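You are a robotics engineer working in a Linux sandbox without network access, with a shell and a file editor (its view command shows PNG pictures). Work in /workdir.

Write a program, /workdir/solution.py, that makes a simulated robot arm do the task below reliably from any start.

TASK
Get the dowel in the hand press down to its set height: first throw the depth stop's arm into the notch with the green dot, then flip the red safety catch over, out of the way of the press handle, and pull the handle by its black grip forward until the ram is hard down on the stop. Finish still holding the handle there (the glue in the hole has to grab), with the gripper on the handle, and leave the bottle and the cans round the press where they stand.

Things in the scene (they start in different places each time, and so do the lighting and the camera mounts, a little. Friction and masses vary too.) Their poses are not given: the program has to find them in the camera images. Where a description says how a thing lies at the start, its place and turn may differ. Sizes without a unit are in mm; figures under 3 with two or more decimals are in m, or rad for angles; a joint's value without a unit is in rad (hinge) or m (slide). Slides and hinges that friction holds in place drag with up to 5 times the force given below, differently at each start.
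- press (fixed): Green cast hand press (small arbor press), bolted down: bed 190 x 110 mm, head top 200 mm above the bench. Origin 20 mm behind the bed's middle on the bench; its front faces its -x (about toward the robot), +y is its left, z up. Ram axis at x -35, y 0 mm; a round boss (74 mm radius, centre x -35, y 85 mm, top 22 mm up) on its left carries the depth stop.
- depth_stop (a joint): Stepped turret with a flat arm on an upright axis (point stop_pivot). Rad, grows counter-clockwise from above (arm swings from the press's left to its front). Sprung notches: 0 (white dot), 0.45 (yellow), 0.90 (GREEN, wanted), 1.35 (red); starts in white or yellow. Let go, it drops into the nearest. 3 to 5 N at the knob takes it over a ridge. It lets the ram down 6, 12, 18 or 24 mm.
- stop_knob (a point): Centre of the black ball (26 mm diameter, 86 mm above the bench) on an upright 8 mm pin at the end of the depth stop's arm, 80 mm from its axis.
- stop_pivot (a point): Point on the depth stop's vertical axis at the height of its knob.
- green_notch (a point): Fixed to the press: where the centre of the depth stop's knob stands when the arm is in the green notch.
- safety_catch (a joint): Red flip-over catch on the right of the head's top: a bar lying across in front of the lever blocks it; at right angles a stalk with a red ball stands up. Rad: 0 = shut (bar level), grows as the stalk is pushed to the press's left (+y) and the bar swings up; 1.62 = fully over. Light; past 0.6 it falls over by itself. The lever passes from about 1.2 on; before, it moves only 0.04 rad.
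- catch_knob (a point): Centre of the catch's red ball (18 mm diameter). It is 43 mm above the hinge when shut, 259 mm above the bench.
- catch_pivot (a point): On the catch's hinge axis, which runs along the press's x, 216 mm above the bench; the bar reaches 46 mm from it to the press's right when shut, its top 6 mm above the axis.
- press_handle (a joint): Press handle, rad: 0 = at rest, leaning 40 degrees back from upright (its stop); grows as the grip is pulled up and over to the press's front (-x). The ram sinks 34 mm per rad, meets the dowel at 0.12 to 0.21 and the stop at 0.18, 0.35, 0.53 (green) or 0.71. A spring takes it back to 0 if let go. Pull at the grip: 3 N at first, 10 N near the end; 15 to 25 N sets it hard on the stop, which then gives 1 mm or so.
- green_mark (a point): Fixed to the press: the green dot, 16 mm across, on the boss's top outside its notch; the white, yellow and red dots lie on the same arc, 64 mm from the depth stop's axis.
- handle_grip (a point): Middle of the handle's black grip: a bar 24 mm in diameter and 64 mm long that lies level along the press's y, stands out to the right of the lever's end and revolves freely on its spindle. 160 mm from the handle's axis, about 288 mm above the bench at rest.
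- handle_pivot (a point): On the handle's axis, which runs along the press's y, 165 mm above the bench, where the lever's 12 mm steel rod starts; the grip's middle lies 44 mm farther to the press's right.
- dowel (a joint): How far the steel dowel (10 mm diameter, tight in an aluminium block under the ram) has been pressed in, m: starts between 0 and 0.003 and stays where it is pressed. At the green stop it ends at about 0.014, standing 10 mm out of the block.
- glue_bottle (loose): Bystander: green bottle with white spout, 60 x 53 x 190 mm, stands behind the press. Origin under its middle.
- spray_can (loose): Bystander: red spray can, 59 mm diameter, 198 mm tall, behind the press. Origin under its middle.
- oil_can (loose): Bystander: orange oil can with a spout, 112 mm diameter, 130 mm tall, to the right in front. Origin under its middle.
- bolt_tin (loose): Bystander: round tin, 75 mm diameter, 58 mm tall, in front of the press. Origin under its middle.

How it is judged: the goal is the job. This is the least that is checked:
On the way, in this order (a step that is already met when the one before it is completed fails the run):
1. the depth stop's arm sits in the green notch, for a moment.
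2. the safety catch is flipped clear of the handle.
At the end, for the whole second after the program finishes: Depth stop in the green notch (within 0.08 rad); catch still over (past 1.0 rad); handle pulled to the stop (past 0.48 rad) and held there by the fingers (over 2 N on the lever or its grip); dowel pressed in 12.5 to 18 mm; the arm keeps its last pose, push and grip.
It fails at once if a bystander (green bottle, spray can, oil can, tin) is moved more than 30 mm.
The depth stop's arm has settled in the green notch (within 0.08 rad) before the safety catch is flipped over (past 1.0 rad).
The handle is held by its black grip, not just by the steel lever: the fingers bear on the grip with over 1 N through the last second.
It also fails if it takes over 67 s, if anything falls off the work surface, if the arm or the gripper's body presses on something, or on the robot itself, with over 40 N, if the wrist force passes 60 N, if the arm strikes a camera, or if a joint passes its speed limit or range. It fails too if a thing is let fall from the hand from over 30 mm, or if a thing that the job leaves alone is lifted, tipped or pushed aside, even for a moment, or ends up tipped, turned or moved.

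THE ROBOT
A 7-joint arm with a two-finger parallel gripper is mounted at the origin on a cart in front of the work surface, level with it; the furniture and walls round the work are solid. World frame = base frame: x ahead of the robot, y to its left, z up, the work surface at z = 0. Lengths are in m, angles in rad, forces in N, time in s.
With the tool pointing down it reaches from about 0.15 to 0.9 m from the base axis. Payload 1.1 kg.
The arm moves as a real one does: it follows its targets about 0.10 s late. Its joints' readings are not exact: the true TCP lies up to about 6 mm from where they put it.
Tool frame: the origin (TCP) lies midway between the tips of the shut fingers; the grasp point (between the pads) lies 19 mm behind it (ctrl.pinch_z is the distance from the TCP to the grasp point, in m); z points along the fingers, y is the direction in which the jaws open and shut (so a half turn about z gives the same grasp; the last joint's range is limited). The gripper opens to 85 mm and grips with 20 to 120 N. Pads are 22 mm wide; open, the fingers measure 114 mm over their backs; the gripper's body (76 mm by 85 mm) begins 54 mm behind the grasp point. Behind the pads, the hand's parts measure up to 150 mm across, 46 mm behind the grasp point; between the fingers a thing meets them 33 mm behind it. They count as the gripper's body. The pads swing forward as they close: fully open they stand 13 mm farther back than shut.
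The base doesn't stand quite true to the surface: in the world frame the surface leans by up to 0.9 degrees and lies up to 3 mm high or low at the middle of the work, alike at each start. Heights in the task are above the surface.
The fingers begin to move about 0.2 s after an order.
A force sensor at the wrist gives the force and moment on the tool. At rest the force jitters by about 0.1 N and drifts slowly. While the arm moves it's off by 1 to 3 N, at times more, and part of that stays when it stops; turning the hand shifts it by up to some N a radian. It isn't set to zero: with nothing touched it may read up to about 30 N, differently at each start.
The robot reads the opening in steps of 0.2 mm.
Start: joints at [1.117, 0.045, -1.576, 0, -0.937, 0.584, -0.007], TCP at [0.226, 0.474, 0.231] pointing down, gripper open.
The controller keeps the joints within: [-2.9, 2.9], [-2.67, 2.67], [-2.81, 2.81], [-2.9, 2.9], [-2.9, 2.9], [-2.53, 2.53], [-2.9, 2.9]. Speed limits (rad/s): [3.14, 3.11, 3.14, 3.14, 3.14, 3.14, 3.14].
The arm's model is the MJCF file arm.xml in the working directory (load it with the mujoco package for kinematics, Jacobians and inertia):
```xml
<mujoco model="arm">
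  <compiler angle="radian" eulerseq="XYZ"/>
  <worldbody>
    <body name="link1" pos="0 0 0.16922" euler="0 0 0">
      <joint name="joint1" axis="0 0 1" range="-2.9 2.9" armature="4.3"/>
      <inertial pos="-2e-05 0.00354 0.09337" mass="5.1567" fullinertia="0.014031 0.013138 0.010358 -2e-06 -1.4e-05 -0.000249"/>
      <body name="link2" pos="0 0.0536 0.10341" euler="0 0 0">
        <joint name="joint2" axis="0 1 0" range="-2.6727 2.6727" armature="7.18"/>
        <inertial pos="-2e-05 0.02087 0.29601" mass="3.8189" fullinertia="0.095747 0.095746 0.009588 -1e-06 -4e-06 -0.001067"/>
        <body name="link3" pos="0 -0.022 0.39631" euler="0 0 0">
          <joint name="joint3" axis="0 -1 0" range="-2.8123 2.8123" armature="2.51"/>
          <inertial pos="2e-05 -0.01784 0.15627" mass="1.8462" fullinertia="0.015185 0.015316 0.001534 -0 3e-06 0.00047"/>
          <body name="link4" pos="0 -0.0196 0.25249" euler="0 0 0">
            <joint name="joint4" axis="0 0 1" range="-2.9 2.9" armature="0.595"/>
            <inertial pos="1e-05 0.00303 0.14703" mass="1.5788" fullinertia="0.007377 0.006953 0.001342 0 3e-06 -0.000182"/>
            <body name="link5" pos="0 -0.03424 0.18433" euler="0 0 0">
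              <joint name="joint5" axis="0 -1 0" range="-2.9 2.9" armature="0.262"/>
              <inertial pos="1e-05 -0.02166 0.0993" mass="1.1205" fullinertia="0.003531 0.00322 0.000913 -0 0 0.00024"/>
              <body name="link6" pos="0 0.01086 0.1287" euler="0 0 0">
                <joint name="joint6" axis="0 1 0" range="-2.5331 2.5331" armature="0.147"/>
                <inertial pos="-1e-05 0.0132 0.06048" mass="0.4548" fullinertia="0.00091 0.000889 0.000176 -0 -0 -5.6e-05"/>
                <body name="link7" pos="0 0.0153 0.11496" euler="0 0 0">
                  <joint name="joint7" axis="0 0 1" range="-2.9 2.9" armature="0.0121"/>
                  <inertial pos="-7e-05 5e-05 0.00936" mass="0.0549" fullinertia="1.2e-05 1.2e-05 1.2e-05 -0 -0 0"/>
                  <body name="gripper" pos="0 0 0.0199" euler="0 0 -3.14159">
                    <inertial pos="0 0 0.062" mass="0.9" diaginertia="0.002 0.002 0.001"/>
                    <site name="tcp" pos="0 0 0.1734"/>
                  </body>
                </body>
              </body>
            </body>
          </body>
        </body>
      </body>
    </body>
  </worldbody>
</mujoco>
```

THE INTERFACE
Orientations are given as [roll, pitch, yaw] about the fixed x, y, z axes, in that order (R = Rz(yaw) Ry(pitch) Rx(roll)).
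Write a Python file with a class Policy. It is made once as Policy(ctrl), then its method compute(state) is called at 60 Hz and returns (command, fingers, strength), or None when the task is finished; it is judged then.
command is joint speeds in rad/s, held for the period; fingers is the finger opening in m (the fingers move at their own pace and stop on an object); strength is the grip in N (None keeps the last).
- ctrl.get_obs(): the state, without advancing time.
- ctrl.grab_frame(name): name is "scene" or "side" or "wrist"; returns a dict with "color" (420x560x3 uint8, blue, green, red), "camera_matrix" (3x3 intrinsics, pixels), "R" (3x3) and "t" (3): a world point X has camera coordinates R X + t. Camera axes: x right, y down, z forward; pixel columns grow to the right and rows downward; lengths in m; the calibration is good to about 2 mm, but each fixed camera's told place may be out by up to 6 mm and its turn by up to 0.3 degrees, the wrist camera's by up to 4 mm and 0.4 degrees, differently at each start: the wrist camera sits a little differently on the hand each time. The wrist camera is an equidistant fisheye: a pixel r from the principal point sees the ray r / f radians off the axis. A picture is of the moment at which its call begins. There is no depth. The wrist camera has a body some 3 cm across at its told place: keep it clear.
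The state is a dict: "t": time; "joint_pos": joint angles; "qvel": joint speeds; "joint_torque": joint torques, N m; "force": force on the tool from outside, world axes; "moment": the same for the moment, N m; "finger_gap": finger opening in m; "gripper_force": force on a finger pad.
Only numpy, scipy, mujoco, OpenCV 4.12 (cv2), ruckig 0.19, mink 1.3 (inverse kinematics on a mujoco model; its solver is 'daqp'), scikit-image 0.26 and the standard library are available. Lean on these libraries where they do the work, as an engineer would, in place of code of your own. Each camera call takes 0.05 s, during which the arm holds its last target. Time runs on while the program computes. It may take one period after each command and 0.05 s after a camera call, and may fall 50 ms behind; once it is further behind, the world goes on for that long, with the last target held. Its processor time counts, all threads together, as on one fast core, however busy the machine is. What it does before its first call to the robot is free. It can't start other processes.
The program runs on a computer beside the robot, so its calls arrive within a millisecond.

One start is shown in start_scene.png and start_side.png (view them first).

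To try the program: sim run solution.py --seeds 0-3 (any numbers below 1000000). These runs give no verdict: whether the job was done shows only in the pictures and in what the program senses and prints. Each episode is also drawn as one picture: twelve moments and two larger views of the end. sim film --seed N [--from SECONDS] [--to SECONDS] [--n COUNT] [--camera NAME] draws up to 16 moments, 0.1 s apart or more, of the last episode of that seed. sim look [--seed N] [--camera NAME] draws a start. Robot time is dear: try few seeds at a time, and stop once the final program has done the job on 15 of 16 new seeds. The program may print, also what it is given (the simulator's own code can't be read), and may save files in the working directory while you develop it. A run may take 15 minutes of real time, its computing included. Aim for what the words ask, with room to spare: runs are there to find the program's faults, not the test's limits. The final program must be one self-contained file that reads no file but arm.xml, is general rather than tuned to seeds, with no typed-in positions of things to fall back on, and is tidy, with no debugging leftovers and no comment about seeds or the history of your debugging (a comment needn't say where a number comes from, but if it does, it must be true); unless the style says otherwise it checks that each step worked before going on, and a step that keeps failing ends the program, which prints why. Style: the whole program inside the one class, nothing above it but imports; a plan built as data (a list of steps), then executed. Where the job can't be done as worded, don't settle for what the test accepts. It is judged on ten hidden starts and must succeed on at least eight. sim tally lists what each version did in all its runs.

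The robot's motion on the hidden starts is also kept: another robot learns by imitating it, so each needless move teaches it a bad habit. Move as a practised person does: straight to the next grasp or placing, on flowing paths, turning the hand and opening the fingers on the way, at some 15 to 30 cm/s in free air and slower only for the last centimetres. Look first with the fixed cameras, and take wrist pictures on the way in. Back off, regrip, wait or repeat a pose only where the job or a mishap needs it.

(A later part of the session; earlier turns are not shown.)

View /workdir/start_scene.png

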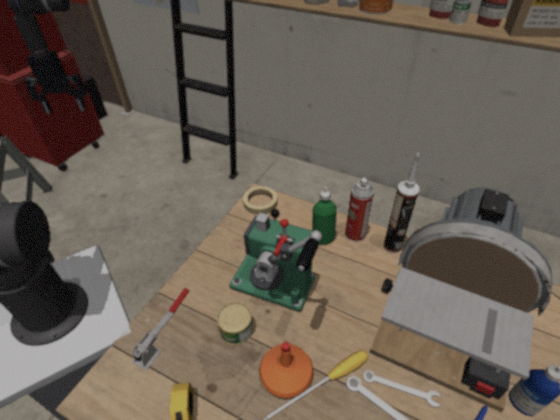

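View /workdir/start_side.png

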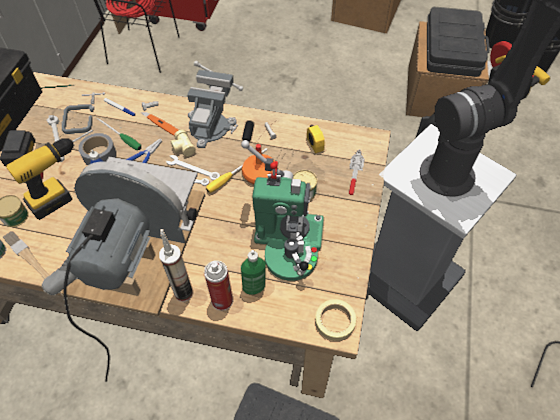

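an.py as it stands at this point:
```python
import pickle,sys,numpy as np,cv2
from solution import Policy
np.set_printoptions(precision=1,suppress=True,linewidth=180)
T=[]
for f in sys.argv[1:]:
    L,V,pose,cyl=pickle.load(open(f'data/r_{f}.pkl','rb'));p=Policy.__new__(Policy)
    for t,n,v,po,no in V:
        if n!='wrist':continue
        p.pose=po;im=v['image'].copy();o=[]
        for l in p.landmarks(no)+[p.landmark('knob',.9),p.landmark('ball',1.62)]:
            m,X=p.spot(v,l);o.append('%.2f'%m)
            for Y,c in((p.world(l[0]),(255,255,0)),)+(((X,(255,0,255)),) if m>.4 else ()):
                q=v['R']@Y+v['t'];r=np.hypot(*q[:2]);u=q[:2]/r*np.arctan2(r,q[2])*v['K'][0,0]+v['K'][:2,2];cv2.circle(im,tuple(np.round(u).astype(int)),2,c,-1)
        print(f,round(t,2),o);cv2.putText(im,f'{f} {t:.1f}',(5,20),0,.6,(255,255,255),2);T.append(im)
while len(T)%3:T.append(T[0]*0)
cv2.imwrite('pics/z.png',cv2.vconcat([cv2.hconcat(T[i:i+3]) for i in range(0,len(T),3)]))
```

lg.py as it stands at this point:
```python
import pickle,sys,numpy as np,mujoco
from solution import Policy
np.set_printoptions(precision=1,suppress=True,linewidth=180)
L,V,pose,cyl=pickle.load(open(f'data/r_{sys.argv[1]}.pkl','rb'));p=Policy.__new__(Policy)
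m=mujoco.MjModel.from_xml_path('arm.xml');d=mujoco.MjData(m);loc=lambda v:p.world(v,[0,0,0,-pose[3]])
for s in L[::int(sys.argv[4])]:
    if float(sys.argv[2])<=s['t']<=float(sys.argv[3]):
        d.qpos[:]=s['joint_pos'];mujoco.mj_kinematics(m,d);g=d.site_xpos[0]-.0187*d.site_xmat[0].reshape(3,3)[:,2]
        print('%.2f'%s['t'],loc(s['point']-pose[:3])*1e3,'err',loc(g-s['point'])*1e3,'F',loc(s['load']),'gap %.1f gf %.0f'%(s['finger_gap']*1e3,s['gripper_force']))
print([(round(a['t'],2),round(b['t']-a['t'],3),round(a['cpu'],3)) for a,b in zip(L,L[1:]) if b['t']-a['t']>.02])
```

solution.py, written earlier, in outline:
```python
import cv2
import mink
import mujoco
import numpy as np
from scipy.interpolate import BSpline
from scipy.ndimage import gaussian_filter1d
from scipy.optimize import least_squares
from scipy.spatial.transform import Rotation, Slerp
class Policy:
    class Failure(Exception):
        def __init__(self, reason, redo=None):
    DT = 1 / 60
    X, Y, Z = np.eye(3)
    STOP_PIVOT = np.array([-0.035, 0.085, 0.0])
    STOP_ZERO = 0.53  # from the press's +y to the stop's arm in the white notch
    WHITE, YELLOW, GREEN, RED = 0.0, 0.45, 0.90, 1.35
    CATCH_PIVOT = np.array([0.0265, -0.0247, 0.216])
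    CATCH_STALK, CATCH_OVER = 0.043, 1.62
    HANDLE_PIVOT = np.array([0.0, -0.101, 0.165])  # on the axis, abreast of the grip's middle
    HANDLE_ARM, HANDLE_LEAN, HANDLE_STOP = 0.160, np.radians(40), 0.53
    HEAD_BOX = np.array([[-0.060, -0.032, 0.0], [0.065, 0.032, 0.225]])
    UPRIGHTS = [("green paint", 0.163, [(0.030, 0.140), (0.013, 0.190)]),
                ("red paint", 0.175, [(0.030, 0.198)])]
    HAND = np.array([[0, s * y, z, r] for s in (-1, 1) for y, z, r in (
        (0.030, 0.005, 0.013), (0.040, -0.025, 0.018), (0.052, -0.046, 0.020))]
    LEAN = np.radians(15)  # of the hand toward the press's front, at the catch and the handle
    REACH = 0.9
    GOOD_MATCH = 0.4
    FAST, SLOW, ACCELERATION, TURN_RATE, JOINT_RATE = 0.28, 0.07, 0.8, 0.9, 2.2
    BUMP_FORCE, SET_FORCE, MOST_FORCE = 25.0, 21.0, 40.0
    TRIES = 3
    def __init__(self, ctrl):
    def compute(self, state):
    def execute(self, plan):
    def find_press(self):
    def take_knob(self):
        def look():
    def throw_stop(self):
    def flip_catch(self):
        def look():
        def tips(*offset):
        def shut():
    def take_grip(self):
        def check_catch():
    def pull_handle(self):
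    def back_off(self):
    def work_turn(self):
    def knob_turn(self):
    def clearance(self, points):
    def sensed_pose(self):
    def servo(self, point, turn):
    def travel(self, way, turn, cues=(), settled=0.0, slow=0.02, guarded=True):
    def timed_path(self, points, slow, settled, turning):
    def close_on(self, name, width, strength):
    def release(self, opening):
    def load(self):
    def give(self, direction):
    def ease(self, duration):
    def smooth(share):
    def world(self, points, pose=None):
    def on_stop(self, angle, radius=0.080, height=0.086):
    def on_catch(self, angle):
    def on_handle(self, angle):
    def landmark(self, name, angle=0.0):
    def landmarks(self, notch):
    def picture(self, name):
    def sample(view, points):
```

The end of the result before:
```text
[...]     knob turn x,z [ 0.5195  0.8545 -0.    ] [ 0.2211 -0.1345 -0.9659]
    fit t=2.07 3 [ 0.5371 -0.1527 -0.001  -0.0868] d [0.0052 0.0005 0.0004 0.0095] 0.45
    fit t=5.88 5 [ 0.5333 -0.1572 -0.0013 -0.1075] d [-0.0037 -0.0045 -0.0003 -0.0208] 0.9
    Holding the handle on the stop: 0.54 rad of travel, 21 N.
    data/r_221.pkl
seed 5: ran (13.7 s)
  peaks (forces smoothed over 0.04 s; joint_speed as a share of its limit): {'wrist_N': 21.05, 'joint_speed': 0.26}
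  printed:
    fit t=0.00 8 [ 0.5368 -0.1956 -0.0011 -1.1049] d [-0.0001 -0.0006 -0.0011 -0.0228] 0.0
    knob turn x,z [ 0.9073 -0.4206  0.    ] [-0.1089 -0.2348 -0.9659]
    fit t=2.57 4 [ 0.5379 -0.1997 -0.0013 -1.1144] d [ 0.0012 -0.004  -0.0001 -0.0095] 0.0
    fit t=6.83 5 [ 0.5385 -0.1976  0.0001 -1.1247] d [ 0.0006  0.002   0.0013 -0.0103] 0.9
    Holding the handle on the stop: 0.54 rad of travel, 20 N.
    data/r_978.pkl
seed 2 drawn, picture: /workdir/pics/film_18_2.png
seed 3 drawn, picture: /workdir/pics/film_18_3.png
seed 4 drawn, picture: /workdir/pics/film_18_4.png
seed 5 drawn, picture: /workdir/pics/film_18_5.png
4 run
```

```bash
cd /workdir; python an.py 339 848 221 978; python lg.py 339 2.9 8.6 6;python lg.py 848 3.2 5.5 6; python lg.py 848 9.6 14 6; sim film --seed 2 --from 2.8 --to 7.3 --n 16 --camera side
cat > ba.py <<'E'
import pickle,glob,numpy as np,cv2
from scipy.optimize import least_squares
from solution import Policy
np.set_printoptions(precision=4,suppress=True,linewidth=180)
p=Policy.__new__(Policy);O=[];P=[]
for k,f in enumerate(glob.glob('data/r_*')):
    L,V,pose,cyl=pickle.load(open(f,'rb'));P.append(np.r_[pose,0,0,0]);p.pose=pose
    W=[v for v in V if v[1]=='wrist']
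    for (t,n,v,po,no),S in((W[0],[('knob',W[0][4]),('red',0)]),(W[-2],[('knob',.9),('red',0),('yellow',0),('ball',0),('grip',0)]),(W[-1],[('knob',.9),('red',0),('yellow',0),('ball',1.62)])):
        for nm,a in S:
            m,X=p.spot(v,p.landmark(nm,a))
            if m>.55:O.append((k,nm,a,v,p.unit(X-v['eye'])))
def res(x):
    g=x[:8];Q=x[8:].reshape(-1,7);p.STOP_ZERO=g[0];p.CATCH_PIVOT=np.r_[g[1:3],.216];p.HANDLE_PIVOT=np.r_[g[3:5],.165];T=cv2.Rodrigues(np.r_[g[5:7],0])[0];r=[]
    for k,nm,a,v,s in O:
        X=T@p.world(p.landmark(nm,a)[0],[0,0,0,Q[k,3]])+Q[k,:3];r+=list(np.cross(X-v['eye']-v['R'].T@Q[k,4:],s)*1e3)
    return np.r_[r,Q[:,4:].ravel()*500,(g[0]-.545)/.015,g[3]/.001]
s=least_squares(res,np.r_[.53,.0265,-.0247,0,-.101,0,0,0,np.ravel(P)],loss='soft_l1');print(s.x[:8],s.fun.std());print(s.x[8:].reshape(-1,7))
E
python ba.py
```

View /workdir/pics/z.png

```text
339 2.95 ['0.82', '0.00', '-0.00', '0.82', '0.82', '0.81', '0.11', '0.00']
339 7.22 ['0.15', '0.80', '0.27', '0.80', '0.06', '0.81', '0.78', '0.00']
339 8.87 ['0.78', '0.18', '0.18', '0.80', '0.04', '0.81', '0.78', '0.80']
848 2.38 ['0.79', '0.00', '0.00', '0.80', '0.81', '0.81', '0.12', '0.00']
848 6.65 ['0.04', '0.81', '0.61', '0.81', '0.04', '0.81', '0.80', '0.00']
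848 8.32 ['0.80', '0.18', '0.14', '0.81', '0.03', '0.81', '0.80', '0.79']
221 2.07 ['0.77', '0.00', '0.00', '0.61', '0.00', '0.76', '0.33', '0.18']
221 5.88 ['0.05', '0.80', '0.52', '0.82', '0.06', '0.82', '0.82', '0.00']
221 7.55 ['0.83', '0.20', '0.18', '0.82', '0.05', '0.82', '0.83', '0.78']
978 2.57 ['0.80', '0.00', '0.00', '0.81', '0.82', '0.81', '0.12', '0.00']
978 6.83 ['0.04', '0.81', '0.54', '0.81', '0.06', '0.80', '0.84', '0.00']
978 8.5 ['0.81', '0.22', '0.22', '0.79', '0.06', '0.81', '0.81', '0.78']
2.90 [-172.1  122.6  158.5] err [-27.4 -13.6  12.8] F [-1.3 -1.4 -0.5] gap 47.9 gf 0
3.05 [-147.6  130.6  146.2] err [-19.3 -10.3  10.1] F [ 1.7 -0.3 -0.2] gap 47.9 gf 0
3.15 [-120.1  133.9  132.3] err [-30.1  -7.3  16.3] F [-0.8  0.1  0.9] gap 47.9 gf 0
3.25 [-100.1  140.5  116. ] err [-23.2  -9.3  20.9] F [ 1.2 -1.   0.3] gap 47.9 gf 0
3.35 [-89.2 147.2 102.1] err [-12.2 -11.4  18.4] F [ 2.5 -0.2  0.6] gap 47.9 gf 0
3.45 [-83.6 151.1  93.4] err [-6.5 -9.1 11.3] F [ 0.  -0.4 -0.3] gap 47.9 gf 0
3.55 [-80.1 153.6  87.5] err [-3.9 -7.2  7. ] F [ 0.3  0.2 -0.3] gap 47.9 gf 0
3.65 [-76.9 156.   81.9] err [-3.5 -4.7  7.5] F [ 0.7 -0.7  0.1] gap 47.9 gf 0
3.75 [-74.9 157.5  78.1] err [-2.5 -2.2  6.5] F [ 0.2 -0.8  0.4] gap 47.9 gf 0
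3.85 [-74.7 157.7  77.7] err [-0.6 -0.5  2.2] F [0. 0. 0.] gap 47.9 gf 0
3.95 [-74.7 157.7  77.7] err [-0.1 -0.1  0.6] F [0. 0. 0.] gap 47.9 gf 0
4.05 [-74.7 157.7  77.7] err [0.  0.3 1. ] F [0.4 0.2 0. ] gap 46.6 gf 0
4.15 [-74.7 157.7  77.7] err [0.1 0.6 1.2] F [ 0.3 -0.1  0.2] gap 32.2 gf 0
4.25 [-75.3 158.3  77.4] err [0.3 2.3 1.7] F [-9.6  6.1 -5.5] gap 24.5 gf 25
4.35 [-76.  158.7  77.4] err [0.9 2.1 1.7] F [-7.3  2.9 -0.8] gap 24.5 gf 25
4.45 [-77.9 157.9  77.4] err [2.8 2.9 1.7] F [-5.8  1.2  0.4] gap 24.5 gf 25
4.55 [-81.  155.8  77.5] err [5.3 4.7 1.4] F [-3.3 -3.4  5. ] gap 24.5 gf 25
4.65 [-85.2 152.8  77.7] err [6.9 6.2 1.2] F [ 1.7 -1.3  2.2] gap 24.5 gf 25
4.75 [-90.  148.7  77.7] err [7.6 7.4 1.2] F [1.6 0.6 1. ] gap 24.5 gf 25
4.85 [-95.  143.7  77.7] err [7.7 8.5 1.2] F [ 1.3  2.1 -1.3] gap 24.5 gf 25
4.95 [-99.9 137.9  77.7] err [7.  9.2 0.9] F [ 1.4 -2.7  2. ] gap 24.5 gf 25
5.05 [-103.7  131.2   77.7] err [ 5.9 10.4  0.9] F [ 8.6 -7.3 -3.8] gap 24.5 gf 25
5.15 [-106.2  124.1   77.3] err [ 4.1 11.6  1.2] F [14.7 -7.5 -7.5] gap 24.5 gf 25
5.25 [-107.9  117.1   76.1] err [ 2.4 12.6  2.6] F [ 14.6   1.6 -15.4] gap 24.5 gf 24
5.35 [-109.2  110.9   74.8] err [ 0.7 12.3  3.7] F [  7.7   5.7 -13.2] gap 24.5 gf 24
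5.45 [-110.5  105.9   74.1] err [-0.6 10.7  4.3] F [-0.7  2.2 -9.3] gap 24.5 gf 24
5.55 [-111.8  102.3   73.8] err [-1.2  7.8  4.2] F [-12.    1.8   2.1] gap 24.5 gf 25
5.65 [-113.6  100.5   74.5] err [-0.3  5.5  3.2] F [-18.    3.7  11.6] gap 24.5 gf 26
5.75 [-114.4  100.4   75.1] err [-0.1  2.8  2.4] F [-13.8   3.3  17.2] gap 24.5 gf 26
5.85 [-114.4  100.4   75.1] err [-0.2  2.3  2.4] F [-11.1   2.3  15.7] gap 24.5 gf 25
5.95 [-114.4  100.4   75.1] err [0.1 2.  2.1] F [-3.3  0.   3.5] gap 28.1 gf 0
6.05 [-114.4  100.4   75.9] err [1.8 1.5 1.5] F [ 0.2 -0.2 -0. ] gap 42.5 gf 0
6.15 [-114.4  100.4   81.1] err [ 2.3  1.1 -3.7] F [ 0.2  0.3 -0.4] gap 44.1 gf 0
6.25 [-114.4  100.3   94.3] err [  1.5  -0.3 -16. ] F [ 0.9  0.3 -1.3] gap 44.1 gf 0
6.35 [-114.2  100.   115.6] err [  0.9  -2.1 -27.1] F [-0.6  0.2 -1.8] gap 44.1 gf 0
6.45 [-113.6   98.7  142.7] err [  1.3  -1.6 -34. ] F [ 0.7  0.5 -1.2] gap 44.1 gf 0
6.55 [-112.2   96.   170.5] err [  0.9   0.2 -35. ] F [ 1.3  1.4 -1.2] gap 44.1 gf 0
6.65 [-109.7   91.   198. ] err [ -0.    3.3 -33.5] F [ 1.5 -0.8 -2. ] gap 42.5 gf 0
6.75 [-105.4   82.5  224.2] err [ -2.    7.5 -31.5] F [ 0.1  2.2 -1.4] gap 28.1 gf 0
6.85 [-98.6  69.3 246. ] err [ -4.8  13.2 -26.6] F [0.3 2.  0.2] gap 13.3 gf 0
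6.95 [-89.   50.6 261.1] err [ -7.6  20.2 -18.6] F [0.2 1.  1.2] gap 6.1 gf 0
7.05 [-76.7  27.3 270. ] err [-10.8  25.8 -11.2] F [-0.6  1.2  0.1] gap 6.1 gf 0
7.15 [-63.    3.1 273.2] err [-13.4  28.3  -4.8] F [0.6 2.2 0.9] gap 6.1 gf 0
7.30 [-48.2 -20.8 273. ] err [-9.3 18.7  0.2] F [ 1.5 -0.5  0.7] gap 6.1 gf 0
7.40 [-31.1 -44.6 274.9] err [-17.8  26.9  -1.2] F [-0.8  0.4 -0.9] gap 6.1 gf 0
7.50 [-12.6 -60.9 272.8] err [-20.4  20.7   3.2] F [ 0.4  0.5 -0.6] gap 6.1 gf 0
7.60 [  4.  -65.8 267.8] err [-18.1   8.    8.3] F [1.3 0.  1.1] gap 6.1 gf 0
7.70 [ 16.6 -61.9 263.6] err [-15.1  -4.3   6.8] F [ 0.7 -0.8 -0.5] gap 6.1 gf 0
7.80 [ 21.  -52.9 262.1] err [ -6.4 -10.9   2.5] F [ 0.7 -1.4 -0.9] gap 6.1 gf 0
7.90 [ 21.2 -45.3 262.1] err [  0.3 -10.2  -0.3] F [ 1.6 -1.4 -0.7] gap 6.1 gf 0
8.00 [ 21.3 -38.3 262.1] err [ 1.4 -8.3 -0.1] F [ 0.7 -0.1 -0. ] gap 6.1 gf 0
8.10 [ 21.4 -31.3 262.1] err [ 0.7 -7.8  0.8] F [ 0.5 -1.1  0.7] gap 6.1 gf 1
8.20 [ 21.4 -24.3 262.1] err [ 0.3 -7.5  1.2] F [ 0.8 -0.4 -0.2] gap 6.1 gf 0
8.30 [ 21.5 -17.3 262.1] err [ 0.1 -7.3  1.1] F [ 0.1 -0.5 -0.7] gap 6.1 gf 0
8.40 [ 21.6 -10.3 262.1] err [ 0.1 -7.3  1. ] F [ 0.4  0.2 -0.6] gap 6.1 gf 0
8.50 [ 21.6  -3.7 262.1] err [ 0.1 -7.1  0.8] F [ 1.2  0.  -1.2] gap 6.1 gf 0
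8.60 [ 21.7  -0.8 262.1] err [ 0.3 -3.1  0.8] F [ 0.8  0.6 -1.3] gap 6.1 gf 0
[(0.0, 0.117, 0.071), (2.95, 0.067, 0.013), (7.22, 0.067, 0.013), (8.87, 0.067, 0.005)]
3.25 [-76.4 154.1  81.4] err [-0.5  1.7  4.1] F [ 1.1 -0.4 -0.7] gap 47.9 gf 0
3.35 [-76.4 154.1  81.4] err [-0.2  0.4  0.9] F [0. 0. 0.] gap 47.9 gf 0
3.45 [-76.4 154.1  81.4] err [0.1 0.5 0.7] F [0. 0. 0.] gap 47.9 gf 0
3.55 [-76.4 154.1  81.4] err [0.1 0.5 0.7] F [-0.  -0.1  0.1] gap 39.6 gf 0
3.65 [-76.4 154.   81.5] err [0.3 0.3 0.7] F [ 2.7 -4.8  4.3] gap 24.7 gf 13
3.75 [-76.4 154.   81.9] err [0.7 0.3 0.4] F [-3.7 -1.7  7.3] gap 24.5 gf 23
3.85 [-77.3 153.5  82.4] err [ 1.6  0.8 -0.2] F [-3.7 -1.6  7.4] gap 24.5 gf 23
3.95 [-79.8 151.9  83.2] err [ 4.   2.3 -1. ] F [-3.2  1.3 11.2] gap 24.5 gf 23
4.05 [-83.5 149.3  83.8] err [ 6.8  4.3 -1.5] F [-0.1  2.9  6.3] gap 24.5 gf 22
4.15 [-88.  145.7  84.1] err [ 7.7  5.4 -1.7] F [0.1 3.9 3.1] gap 24.5 gf 22
4.25 [-92.9 141.2  84.1] err [ 8.2  6.5 -1.8] F [0.8 4.5 1.5] gap 24.5 gf 22
4.35 [-97.8 135.7  84.1] err [ 7.8  7.3 -1.9] F [-0.4  3.   1. ] gap 24.5 gf 22
4.45 [-102.4  129.5   84.2] err [ 6.5  6.9 -2.1] F [-2.8  1.4  3.1] gap 24.5 gf 22
4.55 [-106.3  122.9   84.2] err [ 5.9  7.2 -2.2] F [-2.5  2.   0.3] gap 24.5 gf 22
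4.65 [-109.4  116.3   84.1] err [ 5.9  8.6 -2.1] F [ 1.4  4.3 -4.3] gap 24.5 gf 22
4.75 [-111.7  110.    83.8] err [ 4.8  8.2 -1.9] F [ 4.7  4.1 -6.2] gap 24.5 gf 22
4.85 [-112.9  104.3   83.4] err [ 3.3  6.2 -1.7] F [ 4.3  0.3 -4.4] gap 24.5 gf 22
4.95 [-113.8   99.9   83.3] err [ 2.7  4.5 -1.6] F [-0.7  0.9 -3.2] gap 24.5 gf 22
5.05 [-114.3   97.    83.1] err [ 2.3  2.8 -1.6] F [ 1.3  1.4 -3.7] gap 24.5 gf 22
5.15 [-114.4   96.    83. ] err [ 2.   0.7 -1.5] F [ 1.6  1.6 -3.2] gap 24.5 gf 22
5.25 [-114.4   96.    83. ] err [ 1.9  0.1 -1.4] F [ 4.8  2.9 -8.4] gap 24.5 gf 22
5.35 [-114.4   96.    83. ] err [ 1.9  0.1 -1.4] F [  5.5   3.5 -10. ] gap 24.5 gf 22
5.45 [-114.4   96.    83.1] err [ 1.4  0.4 -1.3] F [0. 0. 0.] gap 35.3 gf 0
[(0.0, 0.117, 0.073), (2.38, 0.067, 0.015), (6.65, 0.067, 0.018), (8.32, 0.067, 0.004)]
9.65 [ 102.8 -101.   287.8] err [-1.1  0.7  5.8] F [-0.1 -0.7  0. ] gap 56.0 gf 0
9.75 [ 102.8 -101.   287.6] err [-0.3  0.3  1.4] F [0. 0. 0.] gap 56.0 gf 0
9.85 [ 102.8 -101.   287.6] err [0.1 0.2 0.7] F [0. 0. 0.] gap 56.0 gf 0
9.95 [ 102.8 -101.   287.6] err [0.2 0.2 0.7] F [ 0.  -0.1 -0.1] gap 52.4 gf 0
10.05 [ 102.8 -101.   287.6] err [0.3 0.2 0.7] F [-0.2  0.  -0.3] gap 37.8 gf 0
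10.15 [ 102.9 -101.   287.6] err [1.8 0.5 1.4] F [ 3.3 -6.4  4.9] gap 23.2 gf 40
10.25 [ 103.2 -101.   287.7] err [1.9 0.3 1.2] F [ 3.8 -1.8 -1. ] gap 22.5 gf 64
10.35 [ 101.8 -101.   288.8] err [3.2 0.3 0.1] F [ 4.  -1.5 -1.1] gap 22.5 gf 64
10.45 [  98.1 -101.   291.8] err [ 6.9  0.3 -2.9] F [ 4.3 -1.4 -1.1] gap 22.5 gf 64
10.55 [  91.9 -101.   296.4] err [10.8  0.2 -5.6] F [ 5.9 -1.8 -0.2] gap 22.5 gf 64
10.65 [  83.7 -101.2  302. ] err [13.1  0.3 -6.6] F [ 6.9 -5.4 -0.4] gap 22.5 gf 64
10.75 [  75.1 -101.5  307. ] err [13.7  0.3 -6.1] F [ 6.6 -4.2 -0.6] gap 22.5 gf 64
10.85 [  66.1 -101.8  311.4] err [14.3  0.3 -5.5] F [ 8.7 -4.6 -3.9] gap 22.5 gf 63
10.95 [  56.9 -102.1  315.2] err [15.1  0.3 -4.9] F [10.5 -5.  -3.8] gap 22.5 gf 63
11.05 [  47.9 -102.4  318.3] err [15.1  0.3 -3.9] F [10.7 -5.3 -3.4] gap 22.5 gf 63
11.15 [  40.1 -102.7  320.5] err [14.   0.3 -2.8] F [11.2 -5.1 -3.8] gap 22.5 gf 63
11.25 [  34.3 -103.   321.8] err [11.7  0.4 -1.6] F [10.3 -5.4 -3. ] gap 22.5 gf 63
11.35 [  30.4 -103.3  322.6] err [ 9.5  0.6 -0.8] F [10.5 -5.2 -3.1] gap 22.5 gf 63
11.45 [  27.8 -103.6  323.1] err [ 8.   0.7 -0.3] F [10.4 -4.9 -2.9] gap 22.5 gf 63
11.55 [  26.1 -103.9  323.4] err [ 7.   0.9 -0.1] F [10.5 -4.4 -2.7] gap 22.5 gf 63
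11.65 [  24.5 -104.1  323.6] err [6.7 1.  0. ] F [11.  -3.8 -2.6] gap 22.5 gf 63
11.75 [  22.9 -104.2  323.8] err [6.8 1.1 0.1] F [10.9 -3.3 -2.8] gap 22.5 gf 63
11.85 [  21.6 -104.4  324. ] err [6.9 1.2 0.2] F [13.8 -2.8 -5.3] gap 22.5 gf 63
11.95 [  21.  -104.4  323.8] err [6.7 1.1 0.4] F [18.6 -0.5 -7.7] gap 22.5 gf 63
12.05 [  20.9 -104.4  323.5] err [6.7 1.1 0.8] F [20.1 -0.8 -7.7] gap 22.5 gf 63
12.15 [  20.8 -104.4  323.3] err [6.8 1.1 1. ] F [20.  -0.9 -6.2] gap 22.5 gf 63
[(0.0, 0.117, 0.073), (2.38, 0.067, 0.015), (6.65, 0.067, 0.018), (8.32, 0.067, 0.004)]
picture: /workdir/pics/part_0_2.png
[ 0.5303  0.0257 -0.0255 -0.0003 -0.1089  0.0042 -0.0072  2.6022] 0.398088961553932
[[ 0.5396 -0.1977 -0.0002 -1.1062 -0.0008  0.0009  0.0001]
 [ 0.5089 -0.1738  0.0021 -1.0056  0.0019 -0.0004  0.0002]
 [ 0.553  -0.3248 -0.001  -1.2646  0.0023 -0.0037  0.0002]
 [ 0.5797 -0.209   0.0023 -0.6962  0.0021 -0.0002  0.0003]
 [ 0.46   -0.2615 -0.0011 -0.4904  0.0048 -0.0014  0.0001]
 [ 0.537  -0.1571 -0.0026 -0.0853  0.001   0.0016  0.0007]]
```

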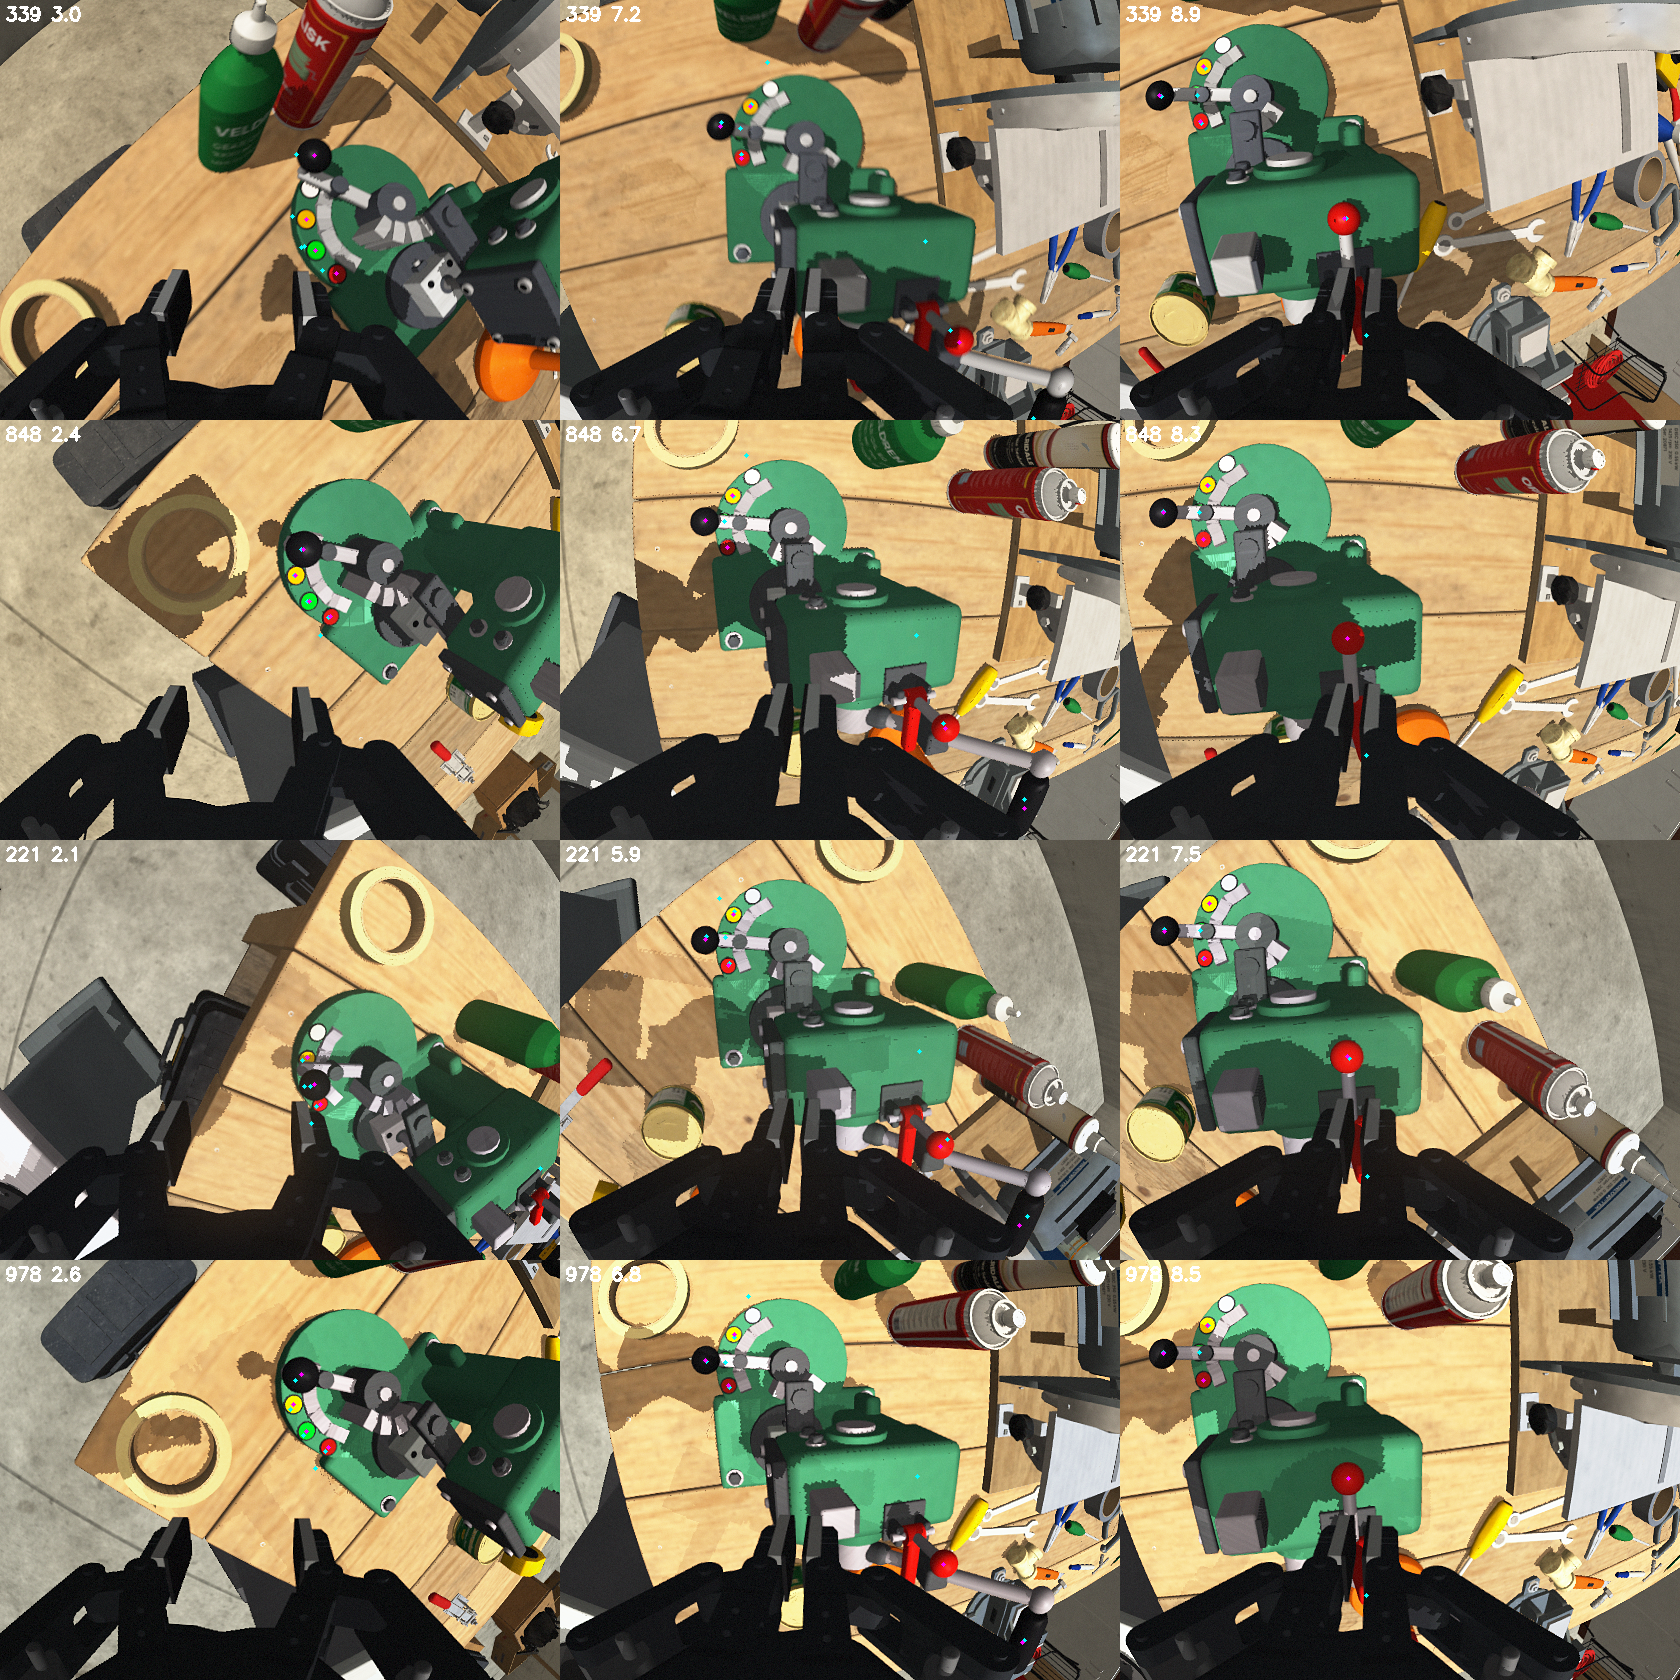

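View /workdir/pics/part_0_2.png

```bash
cd /workdir; cat > tb2.py <<'E'
import pickle,numpy as np
from solution import Policy
np.set_printoptions(precision=3,suppress=True)
p=Policy.__new__(Policy)
# bottle cap as seen by the wrist camera, against the fixed-camera estimate (press frame)
for f,i,px in(('339',2,(255,30)),('221',4,(1566-1120,1017-840)),('221',3,(997-560,1006-840)),('090',6,(905-560,450-420))):
    L,V,pose,cyl=pickle.load(open(f'data/r_{f}.pkl','rb'));v=V[i][2]
    u=(np.array(px)-v['K'][:2,2])/v['K'][0,0];r=np.linalg.norm(u);d=v['R'].T@np.r_[u/r*np.sin(r),np.cos(r)]
    X=v['eye']+d*(.163-v['eye'][2])/d[2]
    F=[V[0][2],V[1][2]];p.pose=V[2][3]
    b=p.find_upright(F,'green paint',.163)
    print(f,p.world(X-pose[:3],[0,0,0,-pose[3]]),p.world(np.r_[b,0]-p.pose[:3],[0,0,0,-p.pose[3]]))
E
python tb2.py
```

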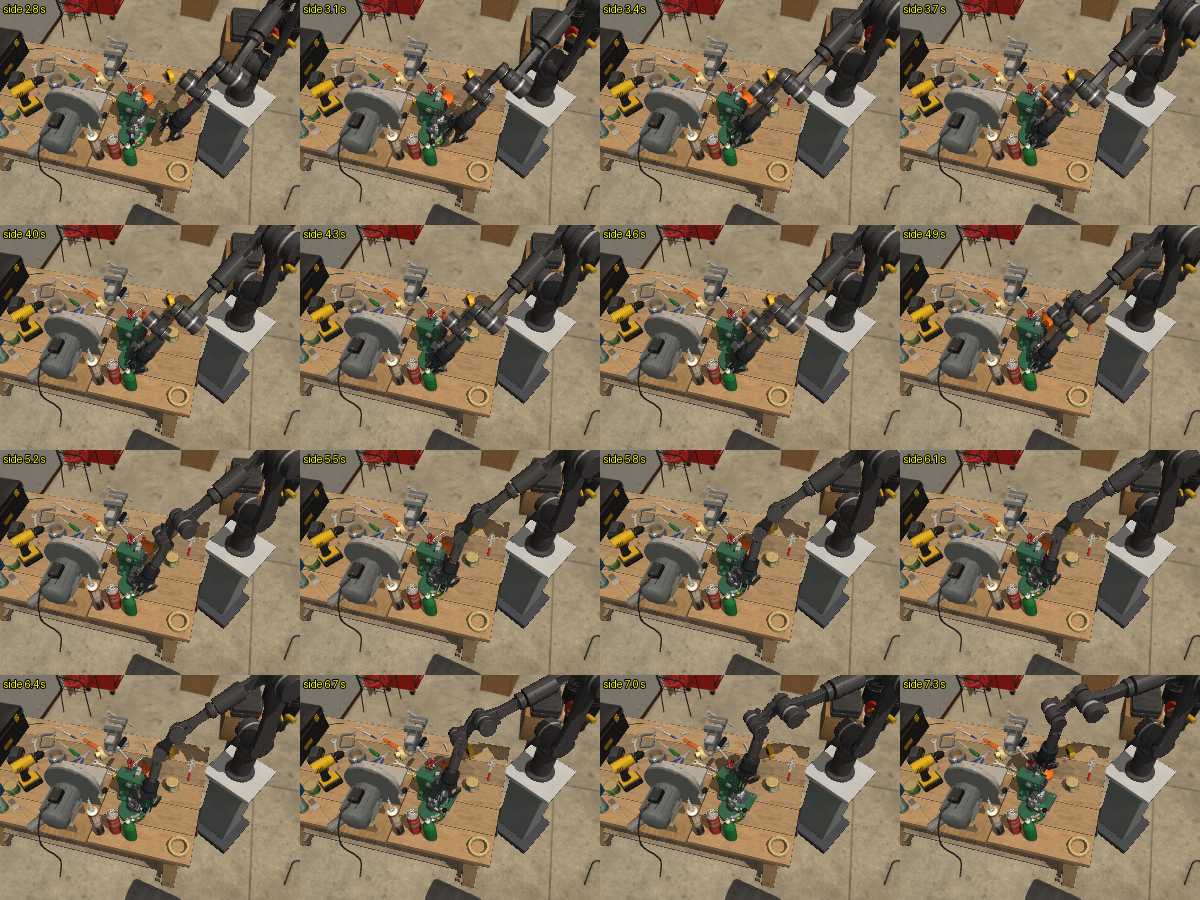

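```text
339 [-0.095  0.225  0.164] [-0.112  0.233  0.011]
221 [0.219 0.022 0.164] [0.145 0.04  0.001]
221 [0.141 0.042 0.164] [0.145 0.04  0.001]
090 [0.12  0.132 0.16 ] [0.117 0.13  0.002]
```

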